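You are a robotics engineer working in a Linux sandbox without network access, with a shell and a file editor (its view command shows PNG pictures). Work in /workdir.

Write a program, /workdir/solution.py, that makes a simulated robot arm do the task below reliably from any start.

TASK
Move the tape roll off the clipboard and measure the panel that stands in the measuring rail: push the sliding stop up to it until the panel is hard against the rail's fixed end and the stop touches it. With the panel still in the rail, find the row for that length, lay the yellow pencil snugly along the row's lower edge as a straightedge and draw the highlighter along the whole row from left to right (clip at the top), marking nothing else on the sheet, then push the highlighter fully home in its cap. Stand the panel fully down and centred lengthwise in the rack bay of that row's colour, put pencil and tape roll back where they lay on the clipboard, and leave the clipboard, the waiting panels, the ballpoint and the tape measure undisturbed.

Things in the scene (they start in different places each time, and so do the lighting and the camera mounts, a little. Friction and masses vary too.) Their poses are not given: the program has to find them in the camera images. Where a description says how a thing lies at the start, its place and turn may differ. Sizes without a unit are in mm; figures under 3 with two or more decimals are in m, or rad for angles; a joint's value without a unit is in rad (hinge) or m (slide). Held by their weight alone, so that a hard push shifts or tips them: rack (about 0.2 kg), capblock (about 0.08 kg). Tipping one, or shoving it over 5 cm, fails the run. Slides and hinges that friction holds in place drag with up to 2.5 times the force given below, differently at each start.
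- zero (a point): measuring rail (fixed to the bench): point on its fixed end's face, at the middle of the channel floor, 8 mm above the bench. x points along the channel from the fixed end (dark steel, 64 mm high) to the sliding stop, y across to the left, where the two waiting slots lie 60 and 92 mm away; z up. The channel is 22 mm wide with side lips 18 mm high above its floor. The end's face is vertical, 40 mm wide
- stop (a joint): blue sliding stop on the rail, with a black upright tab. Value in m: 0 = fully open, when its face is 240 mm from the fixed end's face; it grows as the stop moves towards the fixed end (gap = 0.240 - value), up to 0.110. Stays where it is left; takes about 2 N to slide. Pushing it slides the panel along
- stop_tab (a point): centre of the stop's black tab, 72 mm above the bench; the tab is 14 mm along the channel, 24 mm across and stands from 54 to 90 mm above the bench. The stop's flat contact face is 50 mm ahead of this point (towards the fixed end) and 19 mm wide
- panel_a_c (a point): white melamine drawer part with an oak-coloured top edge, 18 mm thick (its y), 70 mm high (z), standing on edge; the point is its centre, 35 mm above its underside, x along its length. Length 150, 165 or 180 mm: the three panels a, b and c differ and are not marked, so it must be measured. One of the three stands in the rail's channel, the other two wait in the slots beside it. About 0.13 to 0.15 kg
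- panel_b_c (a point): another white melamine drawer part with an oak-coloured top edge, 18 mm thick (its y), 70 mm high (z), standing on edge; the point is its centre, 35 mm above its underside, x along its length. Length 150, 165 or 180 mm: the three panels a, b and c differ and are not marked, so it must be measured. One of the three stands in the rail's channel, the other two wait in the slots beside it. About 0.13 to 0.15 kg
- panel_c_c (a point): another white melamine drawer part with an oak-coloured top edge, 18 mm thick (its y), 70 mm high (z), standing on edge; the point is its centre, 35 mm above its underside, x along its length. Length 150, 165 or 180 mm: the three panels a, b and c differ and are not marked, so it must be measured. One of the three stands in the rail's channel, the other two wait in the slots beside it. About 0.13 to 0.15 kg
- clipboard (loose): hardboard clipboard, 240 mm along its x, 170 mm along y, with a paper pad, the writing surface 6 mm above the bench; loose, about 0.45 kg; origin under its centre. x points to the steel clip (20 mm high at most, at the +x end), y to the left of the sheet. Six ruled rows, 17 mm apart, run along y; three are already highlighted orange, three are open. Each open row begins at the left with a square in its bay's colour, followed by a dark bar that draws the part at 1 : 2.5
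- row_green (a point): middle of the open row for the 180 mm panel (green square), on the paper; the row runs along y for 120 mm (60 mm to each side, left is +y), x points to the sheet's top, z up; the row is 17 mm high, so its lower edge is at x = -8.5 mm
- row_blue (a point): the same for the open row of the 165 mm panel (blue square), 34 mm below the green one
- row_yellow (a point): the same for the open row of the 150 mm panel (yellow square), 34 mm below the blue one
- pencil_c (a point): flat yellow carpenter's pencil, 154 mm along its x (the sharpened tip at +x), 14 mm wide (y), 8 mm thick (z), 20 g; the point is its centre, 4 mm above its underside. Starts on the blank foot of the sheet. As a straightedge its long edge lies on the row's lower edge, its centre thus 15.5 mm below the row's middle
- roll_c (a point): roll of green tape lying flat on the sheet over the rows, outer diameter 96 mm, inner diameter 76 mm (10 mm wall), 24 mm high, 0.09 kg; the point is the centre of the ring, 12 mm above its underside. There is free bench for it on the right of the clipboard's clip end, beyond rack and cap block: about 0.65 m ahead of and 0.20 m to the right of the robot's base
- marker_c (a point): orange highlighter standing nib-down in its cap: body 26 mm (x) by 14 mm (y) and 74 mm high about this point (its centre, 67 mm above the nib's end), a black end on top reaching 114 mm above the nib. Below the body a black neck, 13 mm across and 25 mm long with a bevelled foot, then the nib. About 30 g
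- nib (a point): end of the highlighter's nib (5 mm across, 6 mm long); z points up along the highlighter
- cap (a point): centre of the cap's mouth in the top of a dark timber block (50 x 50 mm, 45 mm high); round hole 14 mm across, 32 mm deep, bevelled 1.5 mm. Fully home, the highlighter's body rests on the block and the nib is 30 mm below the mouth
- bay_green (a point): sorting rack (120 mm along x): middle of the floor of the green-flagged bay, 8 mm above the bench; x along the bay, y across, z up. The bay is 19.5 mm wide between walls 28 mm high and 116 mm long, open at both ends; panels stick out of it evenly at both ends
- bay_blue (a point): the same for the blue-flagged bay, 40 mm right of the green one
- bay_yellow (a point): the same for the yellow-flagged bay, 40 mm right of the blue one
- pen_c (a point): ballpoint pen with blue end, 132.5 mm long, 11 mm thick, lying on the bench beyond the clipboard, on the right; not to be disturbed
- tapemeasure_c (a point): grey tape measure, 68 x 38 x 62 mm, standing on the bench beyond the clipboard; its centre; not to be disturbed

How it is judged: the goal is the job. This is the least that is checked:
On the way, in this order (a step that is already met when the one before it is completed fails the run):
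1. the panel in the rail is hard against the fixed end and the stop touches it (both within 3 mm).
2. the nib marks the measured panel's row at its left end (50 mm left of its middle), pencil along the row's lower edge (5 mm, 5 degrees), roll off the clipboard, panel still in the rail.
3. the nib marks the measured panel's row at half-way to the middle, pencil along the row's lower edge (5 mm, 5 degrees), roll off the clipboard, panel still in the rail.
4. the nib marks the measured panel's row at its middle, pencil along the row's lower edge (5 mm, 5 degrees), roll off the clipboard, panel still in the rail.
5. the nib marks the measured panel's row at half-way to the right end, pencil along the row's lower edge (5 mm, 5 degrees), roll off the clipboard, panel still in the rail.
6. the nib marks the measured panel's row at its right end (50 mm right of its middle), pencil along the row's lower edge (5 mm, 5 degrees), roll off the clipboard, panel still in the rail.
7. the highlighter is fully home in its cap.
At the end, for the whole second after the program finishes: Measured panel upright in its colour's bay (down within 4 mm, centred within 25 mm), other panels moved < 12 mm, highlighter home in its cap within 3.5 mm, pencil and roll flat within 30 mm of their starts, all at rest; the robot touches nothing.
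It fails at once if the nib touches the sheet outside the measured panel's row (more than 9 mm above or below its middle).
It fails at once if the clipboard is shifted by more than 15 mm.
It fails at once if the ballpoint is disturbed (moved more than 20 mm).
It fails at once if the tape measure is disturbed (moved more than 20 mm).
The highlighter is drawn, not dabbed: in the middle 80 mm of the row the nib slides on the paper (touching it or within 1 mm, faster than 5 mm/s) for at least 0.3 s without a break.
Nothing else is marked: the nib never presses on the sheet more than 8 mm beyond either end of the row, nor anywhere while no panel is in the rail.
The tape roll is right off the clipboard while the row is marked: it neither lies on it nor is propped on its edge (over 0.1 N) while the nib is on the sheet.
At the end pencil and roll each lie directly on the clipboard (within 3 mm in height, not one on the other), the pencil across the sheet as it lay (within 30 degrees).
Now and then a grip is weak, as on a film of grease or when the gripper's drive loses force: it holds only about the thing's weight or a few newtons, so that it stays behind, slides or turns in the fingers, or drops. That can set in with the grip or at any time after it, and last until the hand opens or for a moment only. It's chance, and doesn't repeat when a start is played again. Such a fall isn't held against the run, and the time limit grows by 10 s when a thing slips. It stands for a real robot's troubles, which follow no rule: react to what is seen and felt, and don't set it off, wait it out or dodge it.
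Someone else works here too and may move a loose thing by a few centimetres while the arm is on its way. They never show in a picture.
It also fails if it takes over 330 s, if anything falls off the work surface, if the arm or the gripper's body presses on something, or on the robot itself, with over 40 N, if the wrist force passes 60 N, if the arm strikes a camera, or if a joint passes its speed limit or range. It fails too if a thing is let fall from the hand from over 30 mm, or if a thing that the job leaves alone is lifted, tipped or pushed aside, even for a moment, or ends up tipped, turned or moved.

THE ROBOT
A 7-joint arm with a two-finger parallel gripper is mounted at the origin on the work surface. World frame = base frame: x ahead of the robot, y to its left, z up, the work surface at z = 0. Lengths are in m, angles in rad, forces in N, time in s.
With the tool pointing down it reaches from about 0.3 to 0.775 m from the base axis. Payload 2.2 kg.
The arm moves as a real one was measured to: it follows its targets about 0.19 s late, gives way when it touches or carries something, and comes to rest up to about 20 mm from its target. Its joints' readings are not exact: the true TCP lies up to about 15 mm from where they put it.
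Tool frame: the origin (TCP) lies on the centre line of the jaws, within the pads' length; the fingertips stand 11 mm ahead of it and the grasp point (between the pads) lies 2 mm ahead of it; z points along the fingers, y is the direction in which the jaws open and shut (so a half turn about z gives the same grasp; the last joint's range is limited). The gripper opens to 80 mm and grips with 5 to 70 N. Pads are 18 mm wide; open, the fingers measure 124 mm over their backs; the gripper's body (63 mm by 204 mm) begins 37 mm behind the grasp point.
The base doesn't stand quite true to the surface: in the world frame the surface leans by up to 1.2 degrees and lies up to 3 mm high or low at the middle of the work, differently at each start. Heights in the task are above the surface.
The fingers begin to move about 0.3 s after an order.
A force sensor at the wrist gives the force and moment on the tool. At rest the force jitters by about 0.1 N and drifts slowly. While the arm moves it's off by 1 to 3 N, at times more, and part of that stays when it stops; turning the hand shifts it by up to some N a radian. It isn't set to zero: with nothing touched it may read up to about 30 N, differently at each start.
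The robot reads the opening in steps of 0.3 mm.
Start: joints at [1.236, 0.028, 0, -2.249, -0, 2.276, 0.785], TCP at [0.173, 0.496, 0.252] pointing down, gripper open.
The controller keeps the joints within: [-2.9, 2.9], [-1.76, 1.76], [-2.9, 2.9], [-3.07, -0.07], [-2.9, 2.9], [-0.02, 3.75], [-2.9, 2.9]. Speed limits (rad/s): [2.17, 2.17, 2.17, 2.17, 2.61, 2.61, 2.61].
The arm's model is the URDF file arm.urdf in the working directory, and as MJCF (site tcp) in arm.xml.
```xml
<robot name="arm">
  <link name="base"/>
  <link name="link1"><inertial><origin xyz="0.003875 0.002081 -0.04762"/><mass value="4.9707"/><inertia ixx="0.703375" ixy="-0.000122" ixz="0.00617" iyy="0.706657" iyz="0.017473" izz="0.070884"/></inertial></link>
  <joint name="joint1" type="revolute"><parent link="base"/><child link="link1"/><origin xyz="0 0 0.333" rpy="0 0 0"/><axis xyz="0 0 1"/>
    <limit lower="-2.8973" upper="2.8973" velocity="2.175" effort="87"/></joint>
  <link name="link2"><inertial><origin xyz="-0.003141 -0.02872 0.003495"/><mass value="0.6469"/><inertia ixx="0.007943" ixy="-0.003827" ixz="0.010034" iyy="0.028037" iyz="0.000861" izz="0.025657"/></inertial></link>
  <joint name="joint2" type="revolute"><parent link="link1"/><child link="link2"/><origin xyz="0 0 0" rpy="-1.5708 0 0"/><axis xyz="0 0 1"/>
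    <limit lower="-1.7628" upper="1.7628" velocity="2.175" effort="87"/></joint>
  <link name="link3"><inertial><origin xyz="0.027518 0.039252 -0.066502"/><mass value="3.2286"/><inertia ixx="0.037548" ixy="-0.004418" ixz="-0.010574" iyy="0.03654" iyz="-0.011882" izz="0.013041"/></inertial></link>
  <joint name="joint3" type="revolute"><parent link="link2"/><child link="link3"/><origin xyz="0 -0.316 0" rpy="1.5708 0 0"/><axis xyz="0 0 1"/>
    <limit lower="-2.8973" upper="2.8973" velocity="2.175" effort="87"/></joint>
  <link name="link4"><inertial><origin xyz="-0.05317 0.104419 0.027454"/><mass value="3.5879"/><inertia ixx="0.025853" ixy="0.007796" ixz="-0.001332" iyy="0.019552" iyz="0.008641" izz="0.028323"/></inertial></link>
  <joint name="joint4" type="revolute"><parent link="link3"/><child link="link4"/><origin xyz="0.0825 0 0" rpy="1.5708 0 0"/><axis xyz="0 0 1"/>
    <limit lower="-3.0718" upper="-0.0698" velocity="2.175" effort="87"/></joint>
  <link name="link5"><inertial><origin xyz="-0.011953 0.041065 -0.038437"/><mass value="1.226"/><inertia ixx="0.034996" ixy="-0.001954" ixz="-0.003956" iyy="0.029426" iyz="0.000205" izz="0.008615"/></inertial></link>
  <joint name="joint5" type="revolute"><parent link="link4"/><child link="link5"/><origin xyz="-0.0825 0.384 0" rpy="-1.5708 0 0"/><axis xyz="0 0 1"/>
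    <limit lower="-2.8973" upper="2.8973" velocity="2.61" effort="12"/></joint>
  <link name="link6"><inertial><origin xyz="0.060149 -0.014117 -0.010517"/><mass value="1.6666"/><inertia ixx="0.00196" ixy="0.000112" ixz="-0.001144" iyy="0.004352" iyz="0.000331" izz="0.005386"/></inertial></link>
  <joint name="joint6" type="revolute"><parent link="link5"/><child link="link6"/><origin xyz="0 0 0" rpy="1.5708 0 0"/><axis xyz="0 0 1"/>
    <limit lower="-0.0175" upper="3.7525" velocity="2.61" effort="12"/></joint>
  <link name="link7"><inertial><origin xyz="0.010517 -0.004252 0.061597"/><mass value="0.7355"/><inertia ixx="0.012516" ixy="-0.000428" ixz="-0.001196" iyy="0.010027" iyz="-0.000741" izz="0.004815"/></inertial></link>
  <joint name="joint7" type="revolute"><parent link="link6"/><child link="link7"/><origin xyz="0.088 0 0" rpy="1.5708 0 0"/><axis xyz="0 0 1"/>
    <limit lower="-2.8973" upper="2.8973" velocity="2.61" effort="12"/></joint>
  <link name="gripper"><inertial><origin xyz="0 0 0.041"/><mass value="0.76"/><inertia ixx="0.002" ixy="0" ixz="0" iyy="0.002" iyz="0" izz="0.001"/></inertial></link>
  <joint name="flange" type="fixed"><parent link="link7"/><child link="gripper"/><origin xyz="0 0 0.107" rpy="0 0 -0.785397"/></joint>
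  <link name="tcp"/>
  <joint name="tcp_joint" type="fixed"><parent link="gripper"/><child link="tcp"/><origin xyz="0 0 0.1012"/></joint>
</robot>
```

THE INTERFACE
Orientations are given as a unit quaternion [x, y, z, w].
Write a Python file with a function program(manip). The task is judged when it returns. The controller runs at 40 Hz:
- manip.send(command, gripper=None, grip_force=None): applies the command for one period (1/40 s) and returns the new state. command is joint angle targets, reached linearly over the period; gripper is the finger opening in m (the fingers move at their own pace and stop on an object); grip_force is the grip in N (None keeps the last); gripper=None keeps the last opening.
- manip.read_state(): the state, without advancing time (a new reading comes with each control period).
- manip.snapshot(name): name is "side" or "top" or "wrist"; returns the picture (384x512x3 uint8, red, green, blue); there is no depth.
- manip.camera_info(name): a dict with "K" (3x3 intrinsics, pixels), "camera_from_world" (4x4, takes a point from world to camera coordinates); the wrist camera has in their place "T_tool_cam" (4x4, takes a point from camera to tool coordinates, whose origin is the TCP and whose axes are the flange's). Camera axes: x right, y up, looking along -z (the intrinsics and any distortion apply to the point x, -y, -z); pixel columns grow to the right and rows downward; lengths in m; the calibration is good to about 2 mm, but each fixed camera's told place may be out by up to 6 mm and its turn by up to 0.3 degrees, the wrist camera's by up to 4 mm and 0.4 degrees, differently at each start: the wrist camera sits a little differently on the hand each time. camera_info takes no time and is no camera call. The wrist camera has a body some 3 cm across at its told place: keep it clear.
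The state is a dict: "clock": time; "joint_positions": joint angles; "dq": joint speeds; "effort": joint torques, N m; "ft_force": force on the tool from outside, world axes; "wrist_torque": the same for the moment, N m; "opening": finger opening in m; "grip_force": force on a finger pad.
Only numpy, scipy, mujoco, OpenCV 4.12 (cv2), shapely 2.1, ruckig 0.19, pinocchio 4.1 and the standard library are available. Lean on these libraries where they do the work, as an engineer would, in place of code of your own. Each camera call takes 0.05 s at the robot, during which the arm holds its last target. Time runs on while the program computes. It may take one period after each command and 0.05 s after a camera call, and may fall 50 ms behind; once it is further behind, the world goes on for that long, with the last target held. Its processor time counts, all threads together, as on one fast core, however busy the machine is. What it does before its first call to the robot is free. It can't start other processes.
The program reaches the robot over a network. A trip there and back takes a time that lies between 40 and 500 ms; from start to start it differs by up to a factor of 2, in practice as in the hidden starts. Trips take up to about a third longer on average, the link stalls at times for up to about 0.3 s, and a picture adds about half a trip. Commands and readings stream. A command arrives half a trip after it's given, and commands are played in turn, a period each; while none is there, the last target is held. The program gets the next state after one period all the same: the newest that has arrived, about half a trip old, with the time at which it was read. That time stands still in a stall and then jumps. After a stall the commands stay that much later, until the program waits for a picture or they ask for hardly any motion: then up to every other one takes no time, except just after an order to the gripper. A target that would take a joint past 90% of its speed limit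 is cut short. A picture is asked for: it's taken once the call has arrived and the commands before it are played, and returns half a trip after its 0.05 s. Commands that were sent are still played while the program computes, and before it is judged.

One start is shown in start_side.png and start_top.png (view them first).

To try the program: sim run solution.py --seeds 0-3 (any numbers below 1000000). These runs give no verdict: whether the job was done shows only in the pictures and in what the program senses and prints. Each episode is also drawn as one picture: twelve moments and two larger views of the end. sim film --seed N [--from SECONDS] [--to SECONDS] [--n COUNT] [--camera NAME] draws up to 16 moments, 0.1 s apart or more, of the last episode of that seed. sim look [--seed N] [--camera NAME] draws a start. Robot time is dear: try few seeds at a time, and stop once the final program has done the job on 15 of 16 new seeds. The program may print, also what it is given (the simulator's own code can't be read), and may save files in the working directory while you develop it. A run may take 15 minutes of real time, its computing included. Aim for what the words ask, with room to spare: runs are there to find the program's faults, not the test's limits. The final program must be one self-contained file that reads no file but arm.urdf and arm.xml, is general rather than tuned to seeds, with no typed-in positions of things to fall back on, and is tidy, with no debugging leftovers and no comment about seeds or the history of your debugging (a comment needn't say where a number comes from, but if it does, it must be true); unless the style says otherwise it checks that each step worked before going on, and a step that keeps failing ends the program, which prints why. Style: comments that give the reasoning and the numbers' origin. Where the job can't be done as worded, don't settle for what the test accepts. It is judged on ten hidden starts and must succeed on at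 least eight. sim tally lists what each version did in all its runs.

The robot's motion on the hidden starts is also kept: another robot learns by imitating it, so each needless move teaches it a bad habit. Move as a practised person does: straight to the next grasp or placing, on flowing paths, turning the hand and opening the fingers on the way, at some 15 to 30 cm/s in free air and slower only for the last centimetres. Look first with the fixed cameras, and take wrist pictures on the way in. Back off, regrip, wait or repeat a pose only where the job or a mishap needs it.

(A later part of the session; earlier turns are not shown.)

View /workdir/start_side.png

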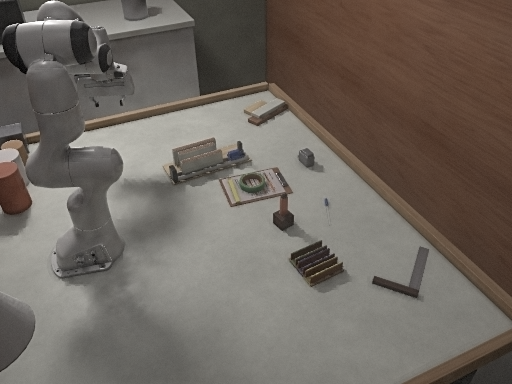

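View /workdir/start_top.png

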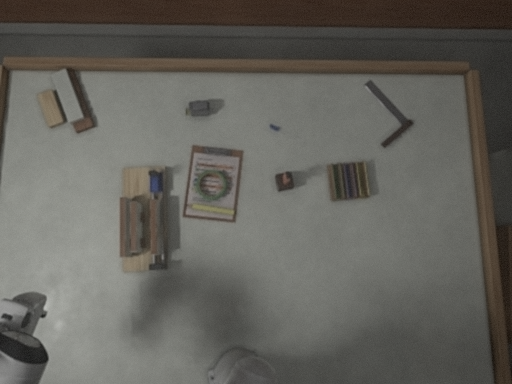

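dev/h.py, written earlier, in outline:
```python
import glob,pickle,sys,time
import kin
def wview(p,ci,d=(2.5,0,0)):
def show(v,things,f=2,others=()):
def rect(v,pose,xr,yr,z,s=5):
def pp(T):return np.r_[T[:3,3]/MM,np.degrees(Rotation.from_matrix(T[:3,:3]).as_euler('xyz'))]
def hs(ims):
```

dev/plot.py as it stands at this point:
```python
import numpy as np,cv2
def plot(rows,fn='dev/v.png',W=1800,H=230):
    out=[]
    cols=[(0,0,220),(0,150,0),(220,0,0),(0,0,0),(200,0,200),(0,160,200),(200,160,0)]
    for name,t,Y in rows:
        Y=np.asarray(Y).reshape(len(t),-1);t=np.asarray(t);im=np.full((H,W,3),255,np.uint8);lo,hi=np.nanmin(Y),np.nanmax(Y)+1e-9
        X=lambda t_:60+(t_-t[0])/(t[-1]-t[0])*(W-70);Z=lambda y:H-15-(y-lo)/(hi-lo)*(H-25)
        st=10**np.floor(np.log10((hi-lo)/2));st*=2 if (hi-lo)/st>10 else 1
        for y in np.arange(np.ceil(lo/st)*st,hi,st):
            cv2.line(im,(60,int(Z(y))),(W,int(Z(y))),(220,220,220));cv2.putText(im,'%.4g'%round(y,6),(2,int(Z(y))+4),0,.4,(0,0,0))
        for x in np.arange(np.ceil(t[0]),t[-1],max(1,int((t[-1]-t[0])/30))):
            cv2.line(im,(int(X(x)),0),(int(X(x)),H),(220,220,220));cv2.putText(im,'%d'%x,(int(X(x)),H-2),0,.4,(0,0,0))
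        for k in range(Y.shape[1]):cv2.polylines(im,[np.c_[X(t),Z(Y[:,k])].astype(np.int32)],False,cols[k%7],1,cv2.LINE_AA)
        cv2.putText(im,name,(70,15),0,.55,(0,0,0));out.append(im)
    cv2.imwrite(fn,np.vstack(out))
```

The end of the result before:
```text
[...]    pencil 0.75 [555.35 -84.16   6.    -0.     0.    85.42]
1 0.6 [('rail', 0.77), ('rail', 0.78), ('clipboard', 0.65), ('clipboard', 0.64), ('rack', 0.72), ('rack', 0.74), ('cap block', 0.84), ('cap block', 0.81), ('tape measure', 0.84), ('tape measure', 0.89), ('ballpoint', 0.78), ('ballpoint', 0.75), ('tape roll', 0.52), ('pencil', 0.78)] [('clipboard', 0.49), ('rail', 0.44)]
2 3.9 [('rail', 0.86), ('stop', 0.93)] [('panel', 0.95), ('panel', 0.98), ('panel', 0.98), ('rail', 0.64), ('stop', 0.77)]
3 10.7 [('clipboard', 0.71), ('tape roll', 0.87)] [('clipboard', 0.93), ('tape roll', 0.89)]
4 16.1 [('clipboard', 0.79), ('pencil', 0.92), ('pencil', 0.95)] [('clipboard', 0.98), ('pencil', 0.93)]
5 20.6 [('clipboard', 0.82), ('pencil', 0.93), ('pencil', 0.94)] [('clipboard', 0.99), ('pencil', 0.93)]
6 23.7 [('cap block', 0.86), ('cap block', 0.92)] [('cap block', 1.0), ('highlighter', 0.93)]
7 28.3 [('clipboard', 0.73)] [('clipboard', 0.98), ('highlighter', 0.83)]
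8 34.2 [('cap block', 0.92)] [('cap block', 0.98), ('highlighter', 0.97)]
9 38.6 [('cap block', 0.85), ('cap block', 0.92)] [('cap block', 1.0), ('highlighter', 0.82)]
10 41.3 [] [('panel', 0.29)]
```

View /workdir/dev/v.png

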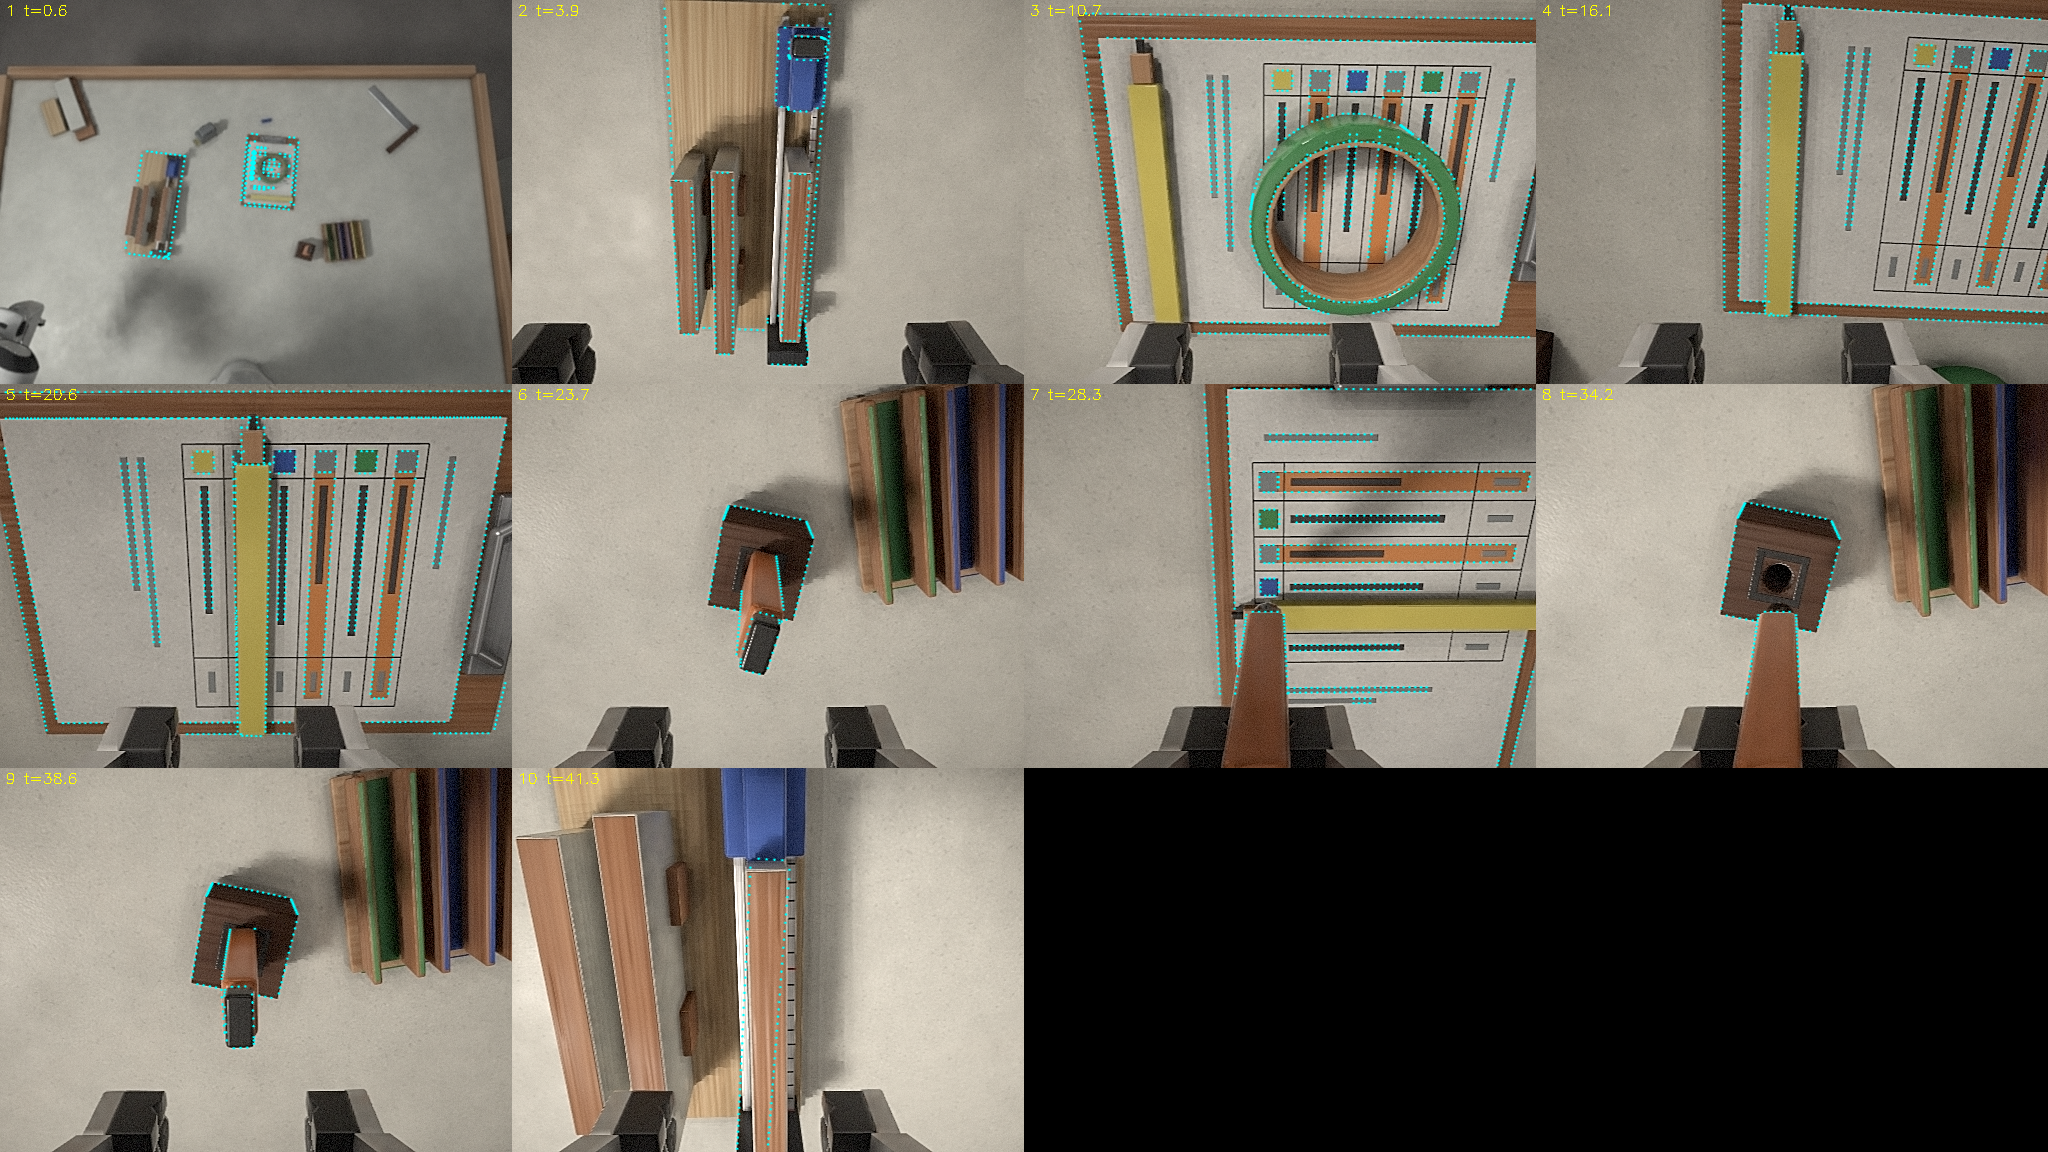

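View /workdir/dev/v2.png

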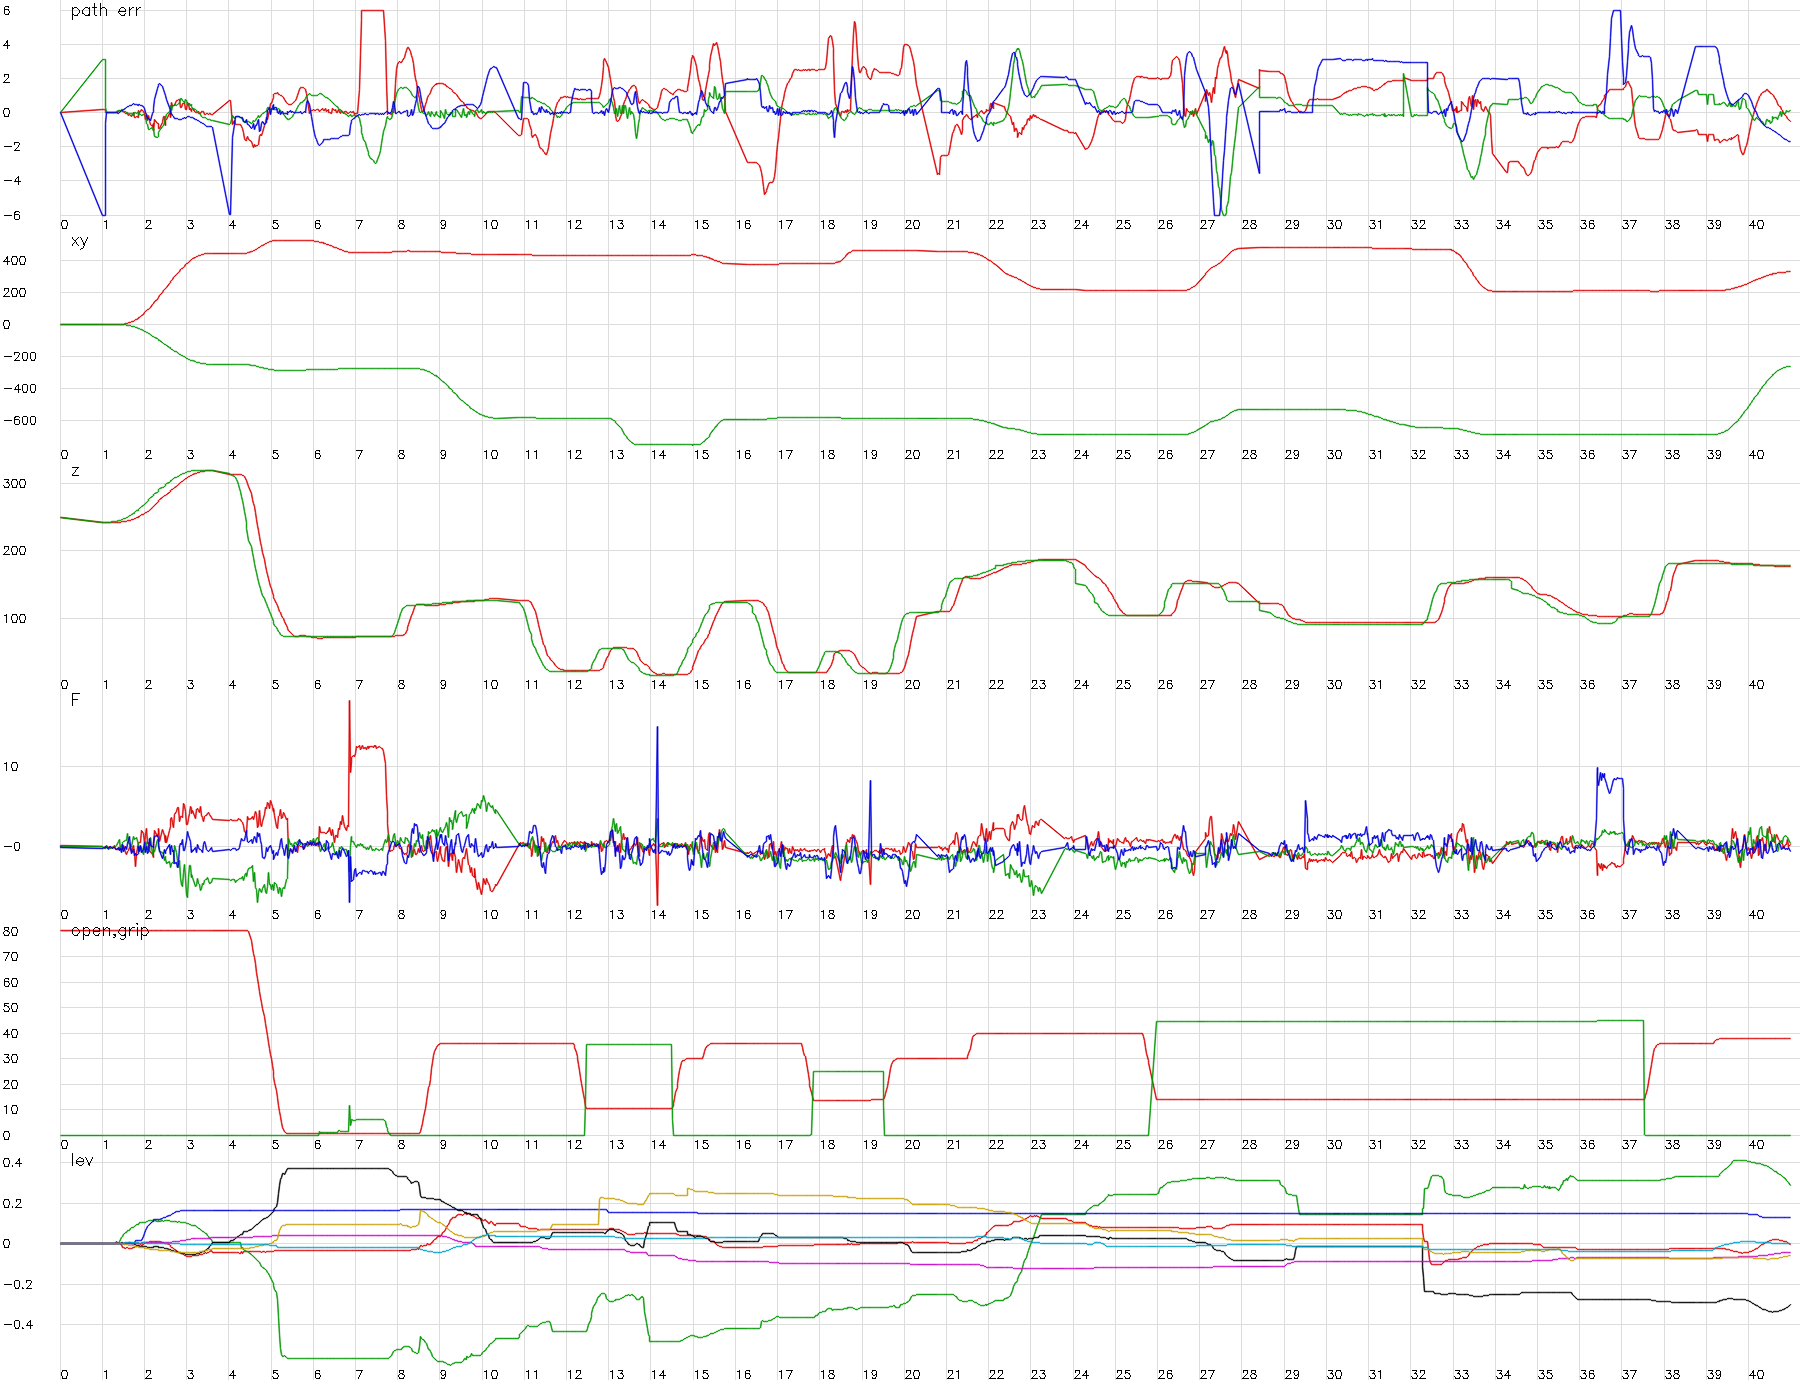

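```bash
cd /workdir; cat > dev/ident.py <<'E'
from h import *;from plot import plot
from scipy.signal import savgol_filter
np.set_printoptions(precision=3)
class Fk:
    def read_state(s):return dict(joint_positions=np.zeros(7),ft_force=np.zeros(3))
A=Arm(Fk());rows=[]
for fn in ['ex0','ex1']+['run_'+a for a in sys.argv[1:]]:
    d=pickle.load(open(f'dev/{fn}.pkl','rb'));S=[l[1] for l in d[0]]
    lean=np.radians(d[3][20:22]) if fn[0]=='r' else np.radians([.55,-.03]);g=9.81*np.array([-lean[1],lean[0],-1])
    t=np.array([s['clock'] for s in S]);u=np.r_[True,np.diff(t)>0];S=[s for s,k in zip(S,u) if k];t=t[u]
    Q,V,E=[np.array([s[k] for s in S]) for k in ('joint_positions','dq','effort')];gf=np.array([s['grip_force']>0.1 or (fn[0]=='r' and s['opening']<.002) for s in S])
    for i in range(2,len(t)-2):
        if t[i+2]-t[i-2]>.14 or gf[i-2:i+3].any():continue
        dt=t[i+2]-t[i-2];acc=(V[i+2]-V[i-2])/dt;e=np.trapezoid(E[i-2:i+3],t[i-2:i+3],axis=0)/dt
        T,J=A.kinematics(Q[i]);G=A.rigid_torque(Q[i],0,g);MA=A.rigid_torque(Q[i],acc,0);A.data.qvel[:]=V[i];A.kinematics(Q[i]);mujoco.mj_comVel(A.model,A.data);co=np.zeros(7);mujoco.mj_rne(A.model,A.data,0,co);A.data.qvel[:]=0;mujoco.mj_comVel(A.model,A.data)
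        rows.append((Q[i],V[i],(np.abs(V[i-2:i+3])>.004).all(0)&(np.abs(np.sign(V[i-2:i+3]).sum(0))==5),e-G-MA,G,MA,co,J[2],acc))
Q,V,Mv,R,G,MA,CO,Jz,AC=map(np.array,zip(*rows))
for j in range(7):
    s=np.sign(V[:,j]);m=Mv[:,j];o=s*0+1;print('joint',j+1,m.sum())
    for nm,X in (('base',[o,s]),('dyn',[o,s,V[:,j],AC[:,j],MA[:,j],CO[:,j]]),('G',[o,s,V[:,j],AC[:,j],MA[:,j],CO[:,j],G[:,j],s*np.abs(G[:,j])]),('q',[o,s,V[:,j],AC[:,j],MA[:,j],CO[:,j],G[:,j],s*np.abs(G[:,j]),Q[:,j]]),('allq',[o,s,V[:,j],AC[:,j],MA[:,j],CO[:,j],s*np.abs(G[:,j]),*Q.T[[0,1,3,5,6]]])):
        X=np.array(X).T;w=np.linalg.lstsq(X[m],R[m,j])[0];print('  ',nm,round((X@w-R[:,j])[m].std(),3),w)
E
python3 dev/ident.py 0
```

```text
joint 1 1190
   base 0.216 [-0.429  0.837]
   dyn 0.091 [-0.373  0.919 -0.363  0.158 -0.081  1.037]
   G 0.085 [-0.195  1.086 -0.385  0.105 -0.047  1.     0.611 -0.54 ]
   q 0.085 [-0.193  1.086 -0.387  0.103 -0.046  0.998  0.619 -0.538 -0.005]
   allq 0.083 [-0.608  1.042 -0.359  0.104 -0.042  0.998 -0.427  0.064 -0.23   0.024  0.145 -0.019]
joint 2 1496
   base 0.412 [-2.145  1.188]
   dyn 0.385 [-2.129  1.27  -0.392  0.283 -0.158 -0.587]
   G 0.264 [-0.394  1.312 -0.166  0.164 -0.118  0.676  0.05  -0.003]
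   q 0.263 [ 0.024  1.287 -0.16   0.155 -0.109  0.645  0.065 -0.002  0.471]
   allq 0.25 [-3.544  1.25  -0.131  0.15  -0.11   0.58  -0.001 -0.057  0.084 -1.497 -0.743 -0.036]
joint 3 151
   base 0.21 [0.165 0.452]
   dyn 0.153 [ 0.218  0.429  7.134  0.835 -0.097  1.018]
   G 0.086 [ 0.187  1.095 -1.401  0.44  -0.188  1.067 -0.083 -4.51 ]
   q 0.074 [  0.088   0.919  -0.368   0.271  -0.167   1.018  -0.498  -2.747 -12.479]
   allq 0.061 [-2.079  1.188 -1.396  0.291 -0.154  1.247 -5.361  0.387 -1.678  2.055  3.114 -0.515]
joint 4 1420
   base 0.258 [0.729 0.899]
   dyn 0.235 [ 0.81   0.953 -0.18   0.058 -0.085  0.716]
   G 0.204 [-0.876  0.38  -0.293  0.069 -0.037  0.872  0.085  0.029]
   q 0.19 [ 0.437  0.614 -0.272  0.096 -0.072  0.831  0.057  0.018  0.352]
   allq 0.188 [ 2.997  0.66  -0.281  0.098 -0.069  0.855  0.015 -0.007 -1.404  1.736  0.779  0.017]
joint 5 260
   base 0.077 [-0.063  0.811]
   dyn 0.069 [-0.085  0.853 -1.855  0.184 -0.485 -1.373]
   G 0.063 [-0.372  0.765 -1.111  0.157 -0.198 -1.124  0.646  0.121]
   q 0.063 [-0.356  0.797 -1.06   0.173 -0.189 -1.441  0.609  0.049  0.613]
   allq 0.015 [ 0.105  0.929 -0.524  0.028 -0.133  1.171 -0.206 -0.005 -1.3    1.285  1.181  0.107]
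joint 6 1171
   base 0.098 [-0.13   0.761]
   dyn 0.081 [-0.118  0.737  0.165  0.02  -0.276  0.725]
   G 0.08 [ 1.062  0.627  0.16   0.012 -0.338  0.745 -0.503  0.045]
   q 0.08 [ 1.061  0.628  0.16   0.012 -0.338  0.746 -0.503  0.045 -0.   ]
   allq 0.069 [-0.022  0.878  0.166  0.03  -0.196  0.653 -0.063  0.009 -1.402  1.571  1.509 -0.004]
joint 7 1523
   base 0.057 [-0.     0.514]
   dyn 0.018 [ -0.002   0.541  -0.05    0.039  -1.464 -10.469]
   G 0.018 [  0.001   0.539  -0.05    0.039  -1.493 -11.612  -4.804   2.582]
   q 0.018 [ -0.      0.539  -0.05    0.039  -1.498 -12.03   -4.698   2.793   0.001]
   allq 0.017 [-0.034  0.543 -0.053  0.038 -0.996 -6.081  1.347 -0.015 -0.056  0.067  0.077  0.005]
```

```bash
cd /workdir; cat >> dev/ident.py <<'E'
ims=[]
for j in (0,1,3,5):
  row=[]
  for X,nm in ((Q[:,j],'q'),(G[:,1],'G2'),(np.arange(len(Q)),'t'),(np.abs(V[:,j]),'v')):
    im=np.full((380,490,3),255,np.uint8);m=Mv[:,j]&(np.abs(AC).max(1)<3);s=np.sign(V[:,j]);r=(R-CO)[:,j]-Arm.BIAS[j]-Arm.FRICTION[j]*s
    for y in np.arange(-1,1.1,.25):cv2.line(im,(0,int(190-y*170)),(490,int(190-y*170)),(220,)*3)
    for x,y,k in zip(X[m],r[m],s[m]):cv2.circle(im,(int(5+480*(x-X[m].min())/np.ptp(X[m])),int(190-y*170)),1,(0,0,255) if k>0 else (255,0,0),-1)
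    cv2.putText(im,f'J{j+1} vs {nm} {X[m].min():.2f}..{X[m].max():.2f}',(5,15),0,.5,(0,0,0));row.append(im)
  ims.append(hs(row))
cv2.imwrite('dev/v.png',vs(ims))
E
python3 dev/ident.py 0 >/dev/null
```

View /workdir/dev/v.png

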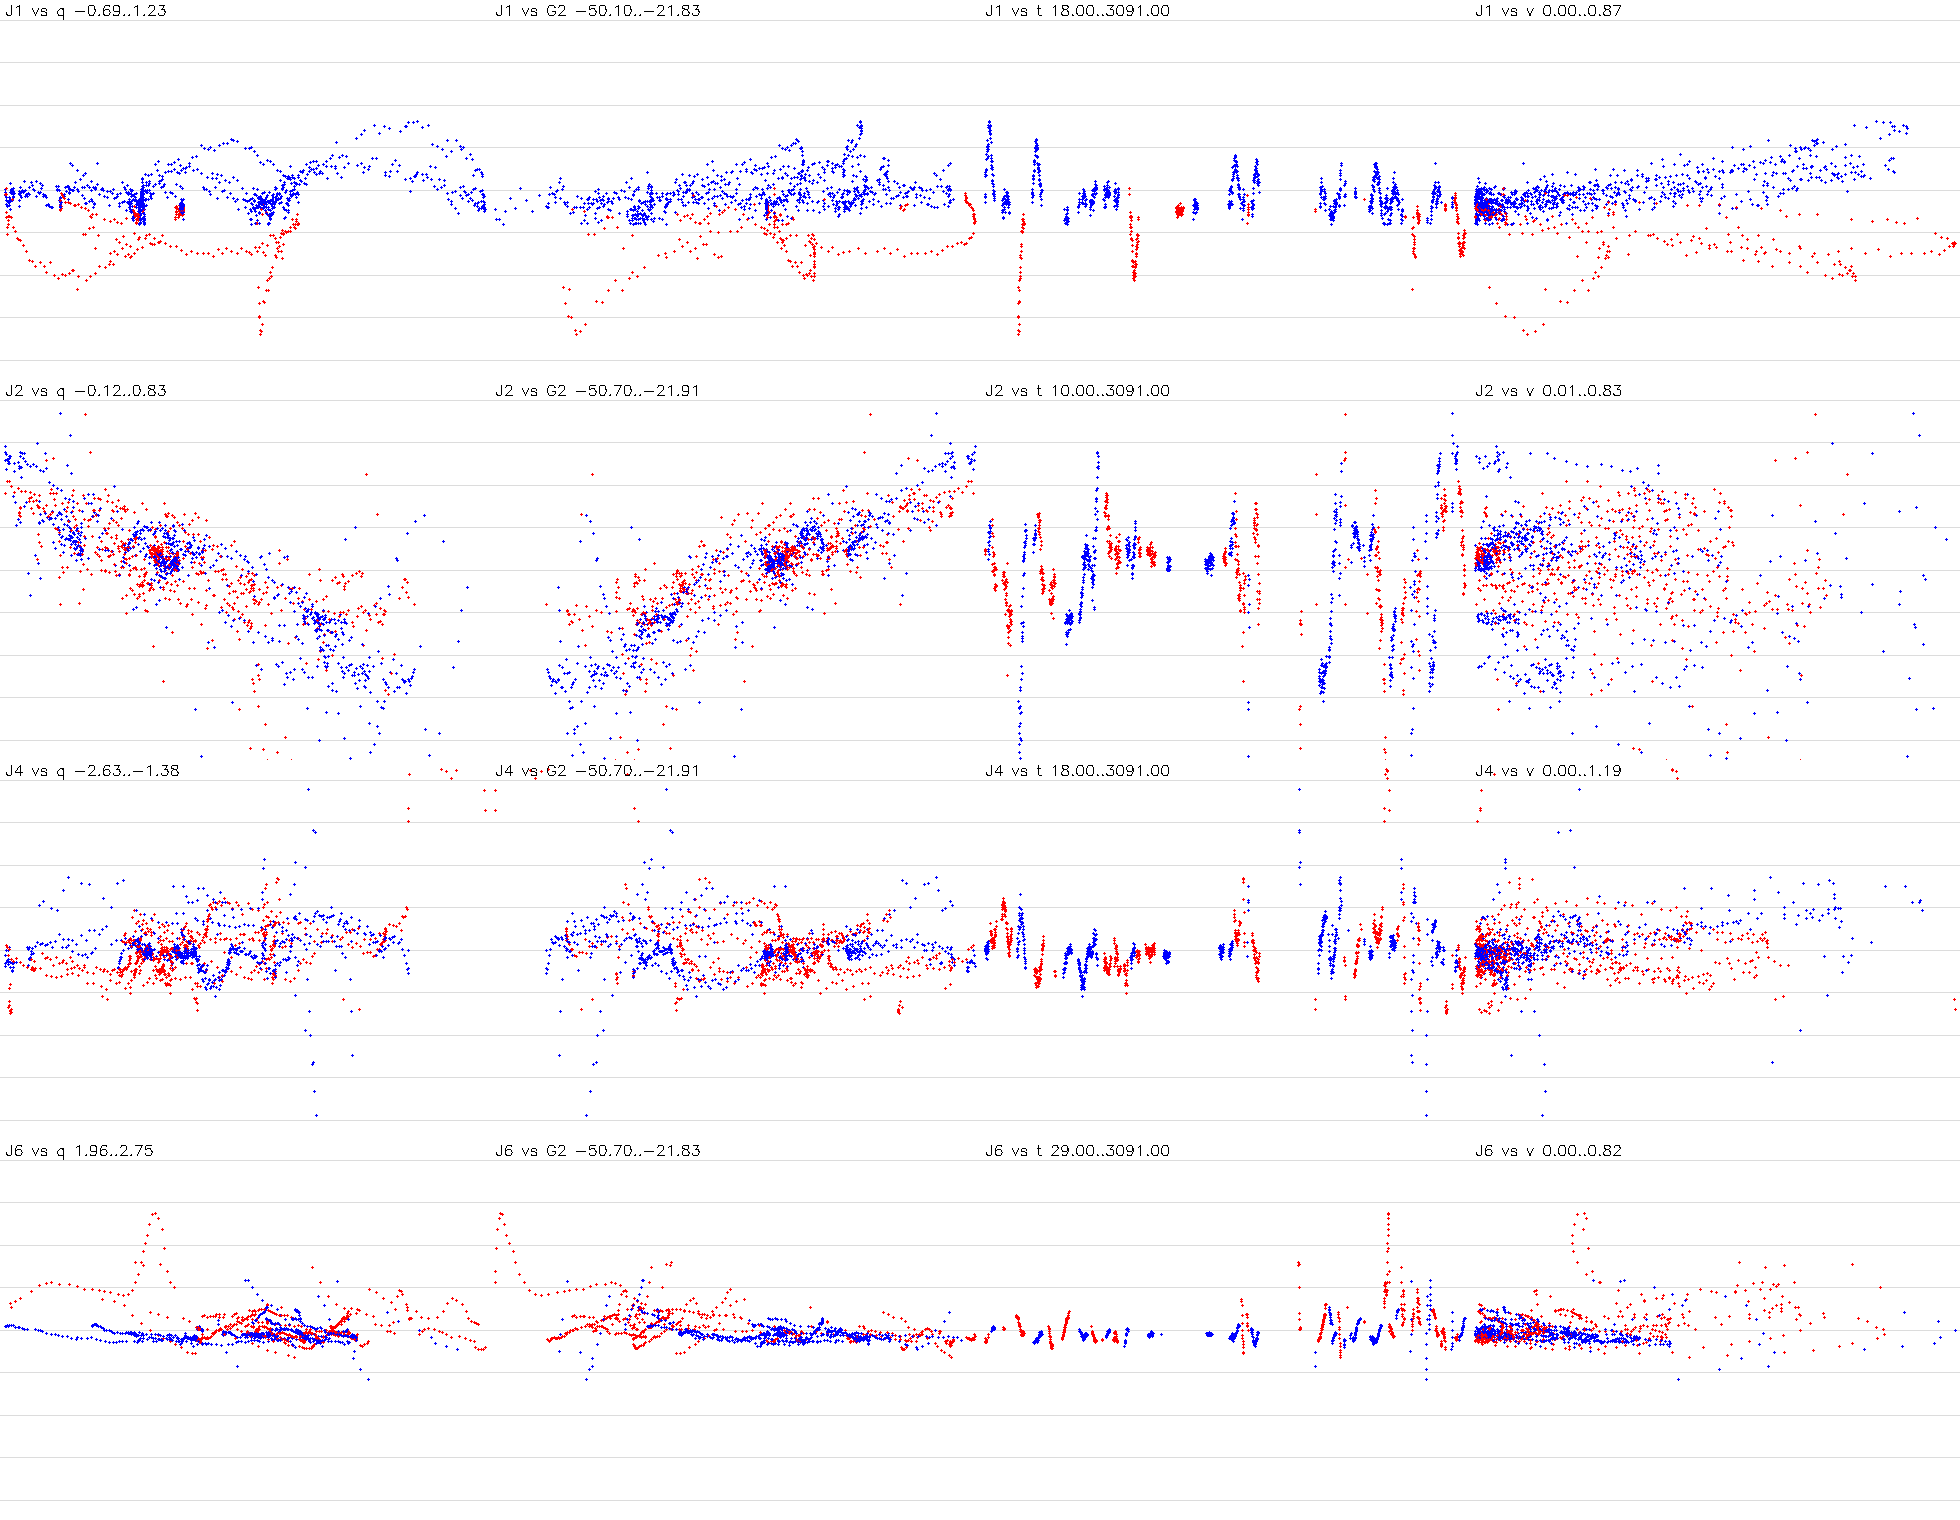

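```bash
cd /workdir; cat > dev/ident2.py <<'E'
from h import *
from scipy.optimize import least_squares
np.set_printoptions(precision=3)
class Fk:
    def read_state(s):return dict(joint_positions=np.zeros(7),ft_force=np.zeros(3))
A=Arm(Fk());rows=[]
for n,fn in enumerate(['ex0','ex1']+['run_'+a for a in sys.argv[1:]]):
    d=pickle.load(open(f'dev/{fn}.pkl','rb'))
    for p in d[1]:
        s,k=(p['state'],p['k']) if fn[0]=='r' else (p[3],p[4])
        if k and np.abs(s['dq']).max()<.01:
            q=s['joint_positions'];rows.append((max(n-2,0),q,d[0][k-1][0],s['dq'],s['effort']-A.rigid_torque(q,0,[0,0,-9.81]),np.array([A.rigid_torque(q,0,g) for g in 9.81*np.eye(3)[:2]]).T))
print(len(rows));N=max(r[0] for r in rows)+1
def res(x):
    A.JOINT_SPRING=x[:7];A.HAND_SPRING=np.repeat(x[7:9],3);A.SPRING_POINT=x[9];o=[]
    for n,q,c,v,e,G in rows:K,D=A.impedance(q);o.append(e-K@(c-q)+D@v-G@x[10+2*n:12+2*n])
    return np.array(o)
for x0 in (np.r_[Arm.JOINT_SPRING,364,13.5,-.084],np.r_[40,30,50,25,35,25,10,400,15,-.1012]):
    y=least_squares(lambda y:res(np.r_[x0,y]).ravel(),np.zeros(2*N)).x;print(np.degrees(y),np.sqrt((res(np.r_[x0,y])**2).mean(0)))
x=least_squares(lambda x:res(x).ravel(),np.r_[x0,y]).x;print(x[:10],np.degrees(x[10:]),res(x).std(0),res(x).mean(0))
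E
python3 dev/ident2.py 0
```

```text
43
[0.033 0.587] [0.059 0.067 0.057 0.05  0.041 0.059 0.024]
[0.023 0.57 ] [0.041 0.067 0.052 0.119 0.035 0.092 0.021]
[ 40.909  31.8    52.07   25.953  35.692  26.788  10.834 371.855  13.646  -0.098] [0.057 0.599] [0.042 0.049 0.049 0.035 0.04  0.04  0.014] [-0.009 -0.019  0.005 -0.038 -0.008 -0.047  0.018]
```

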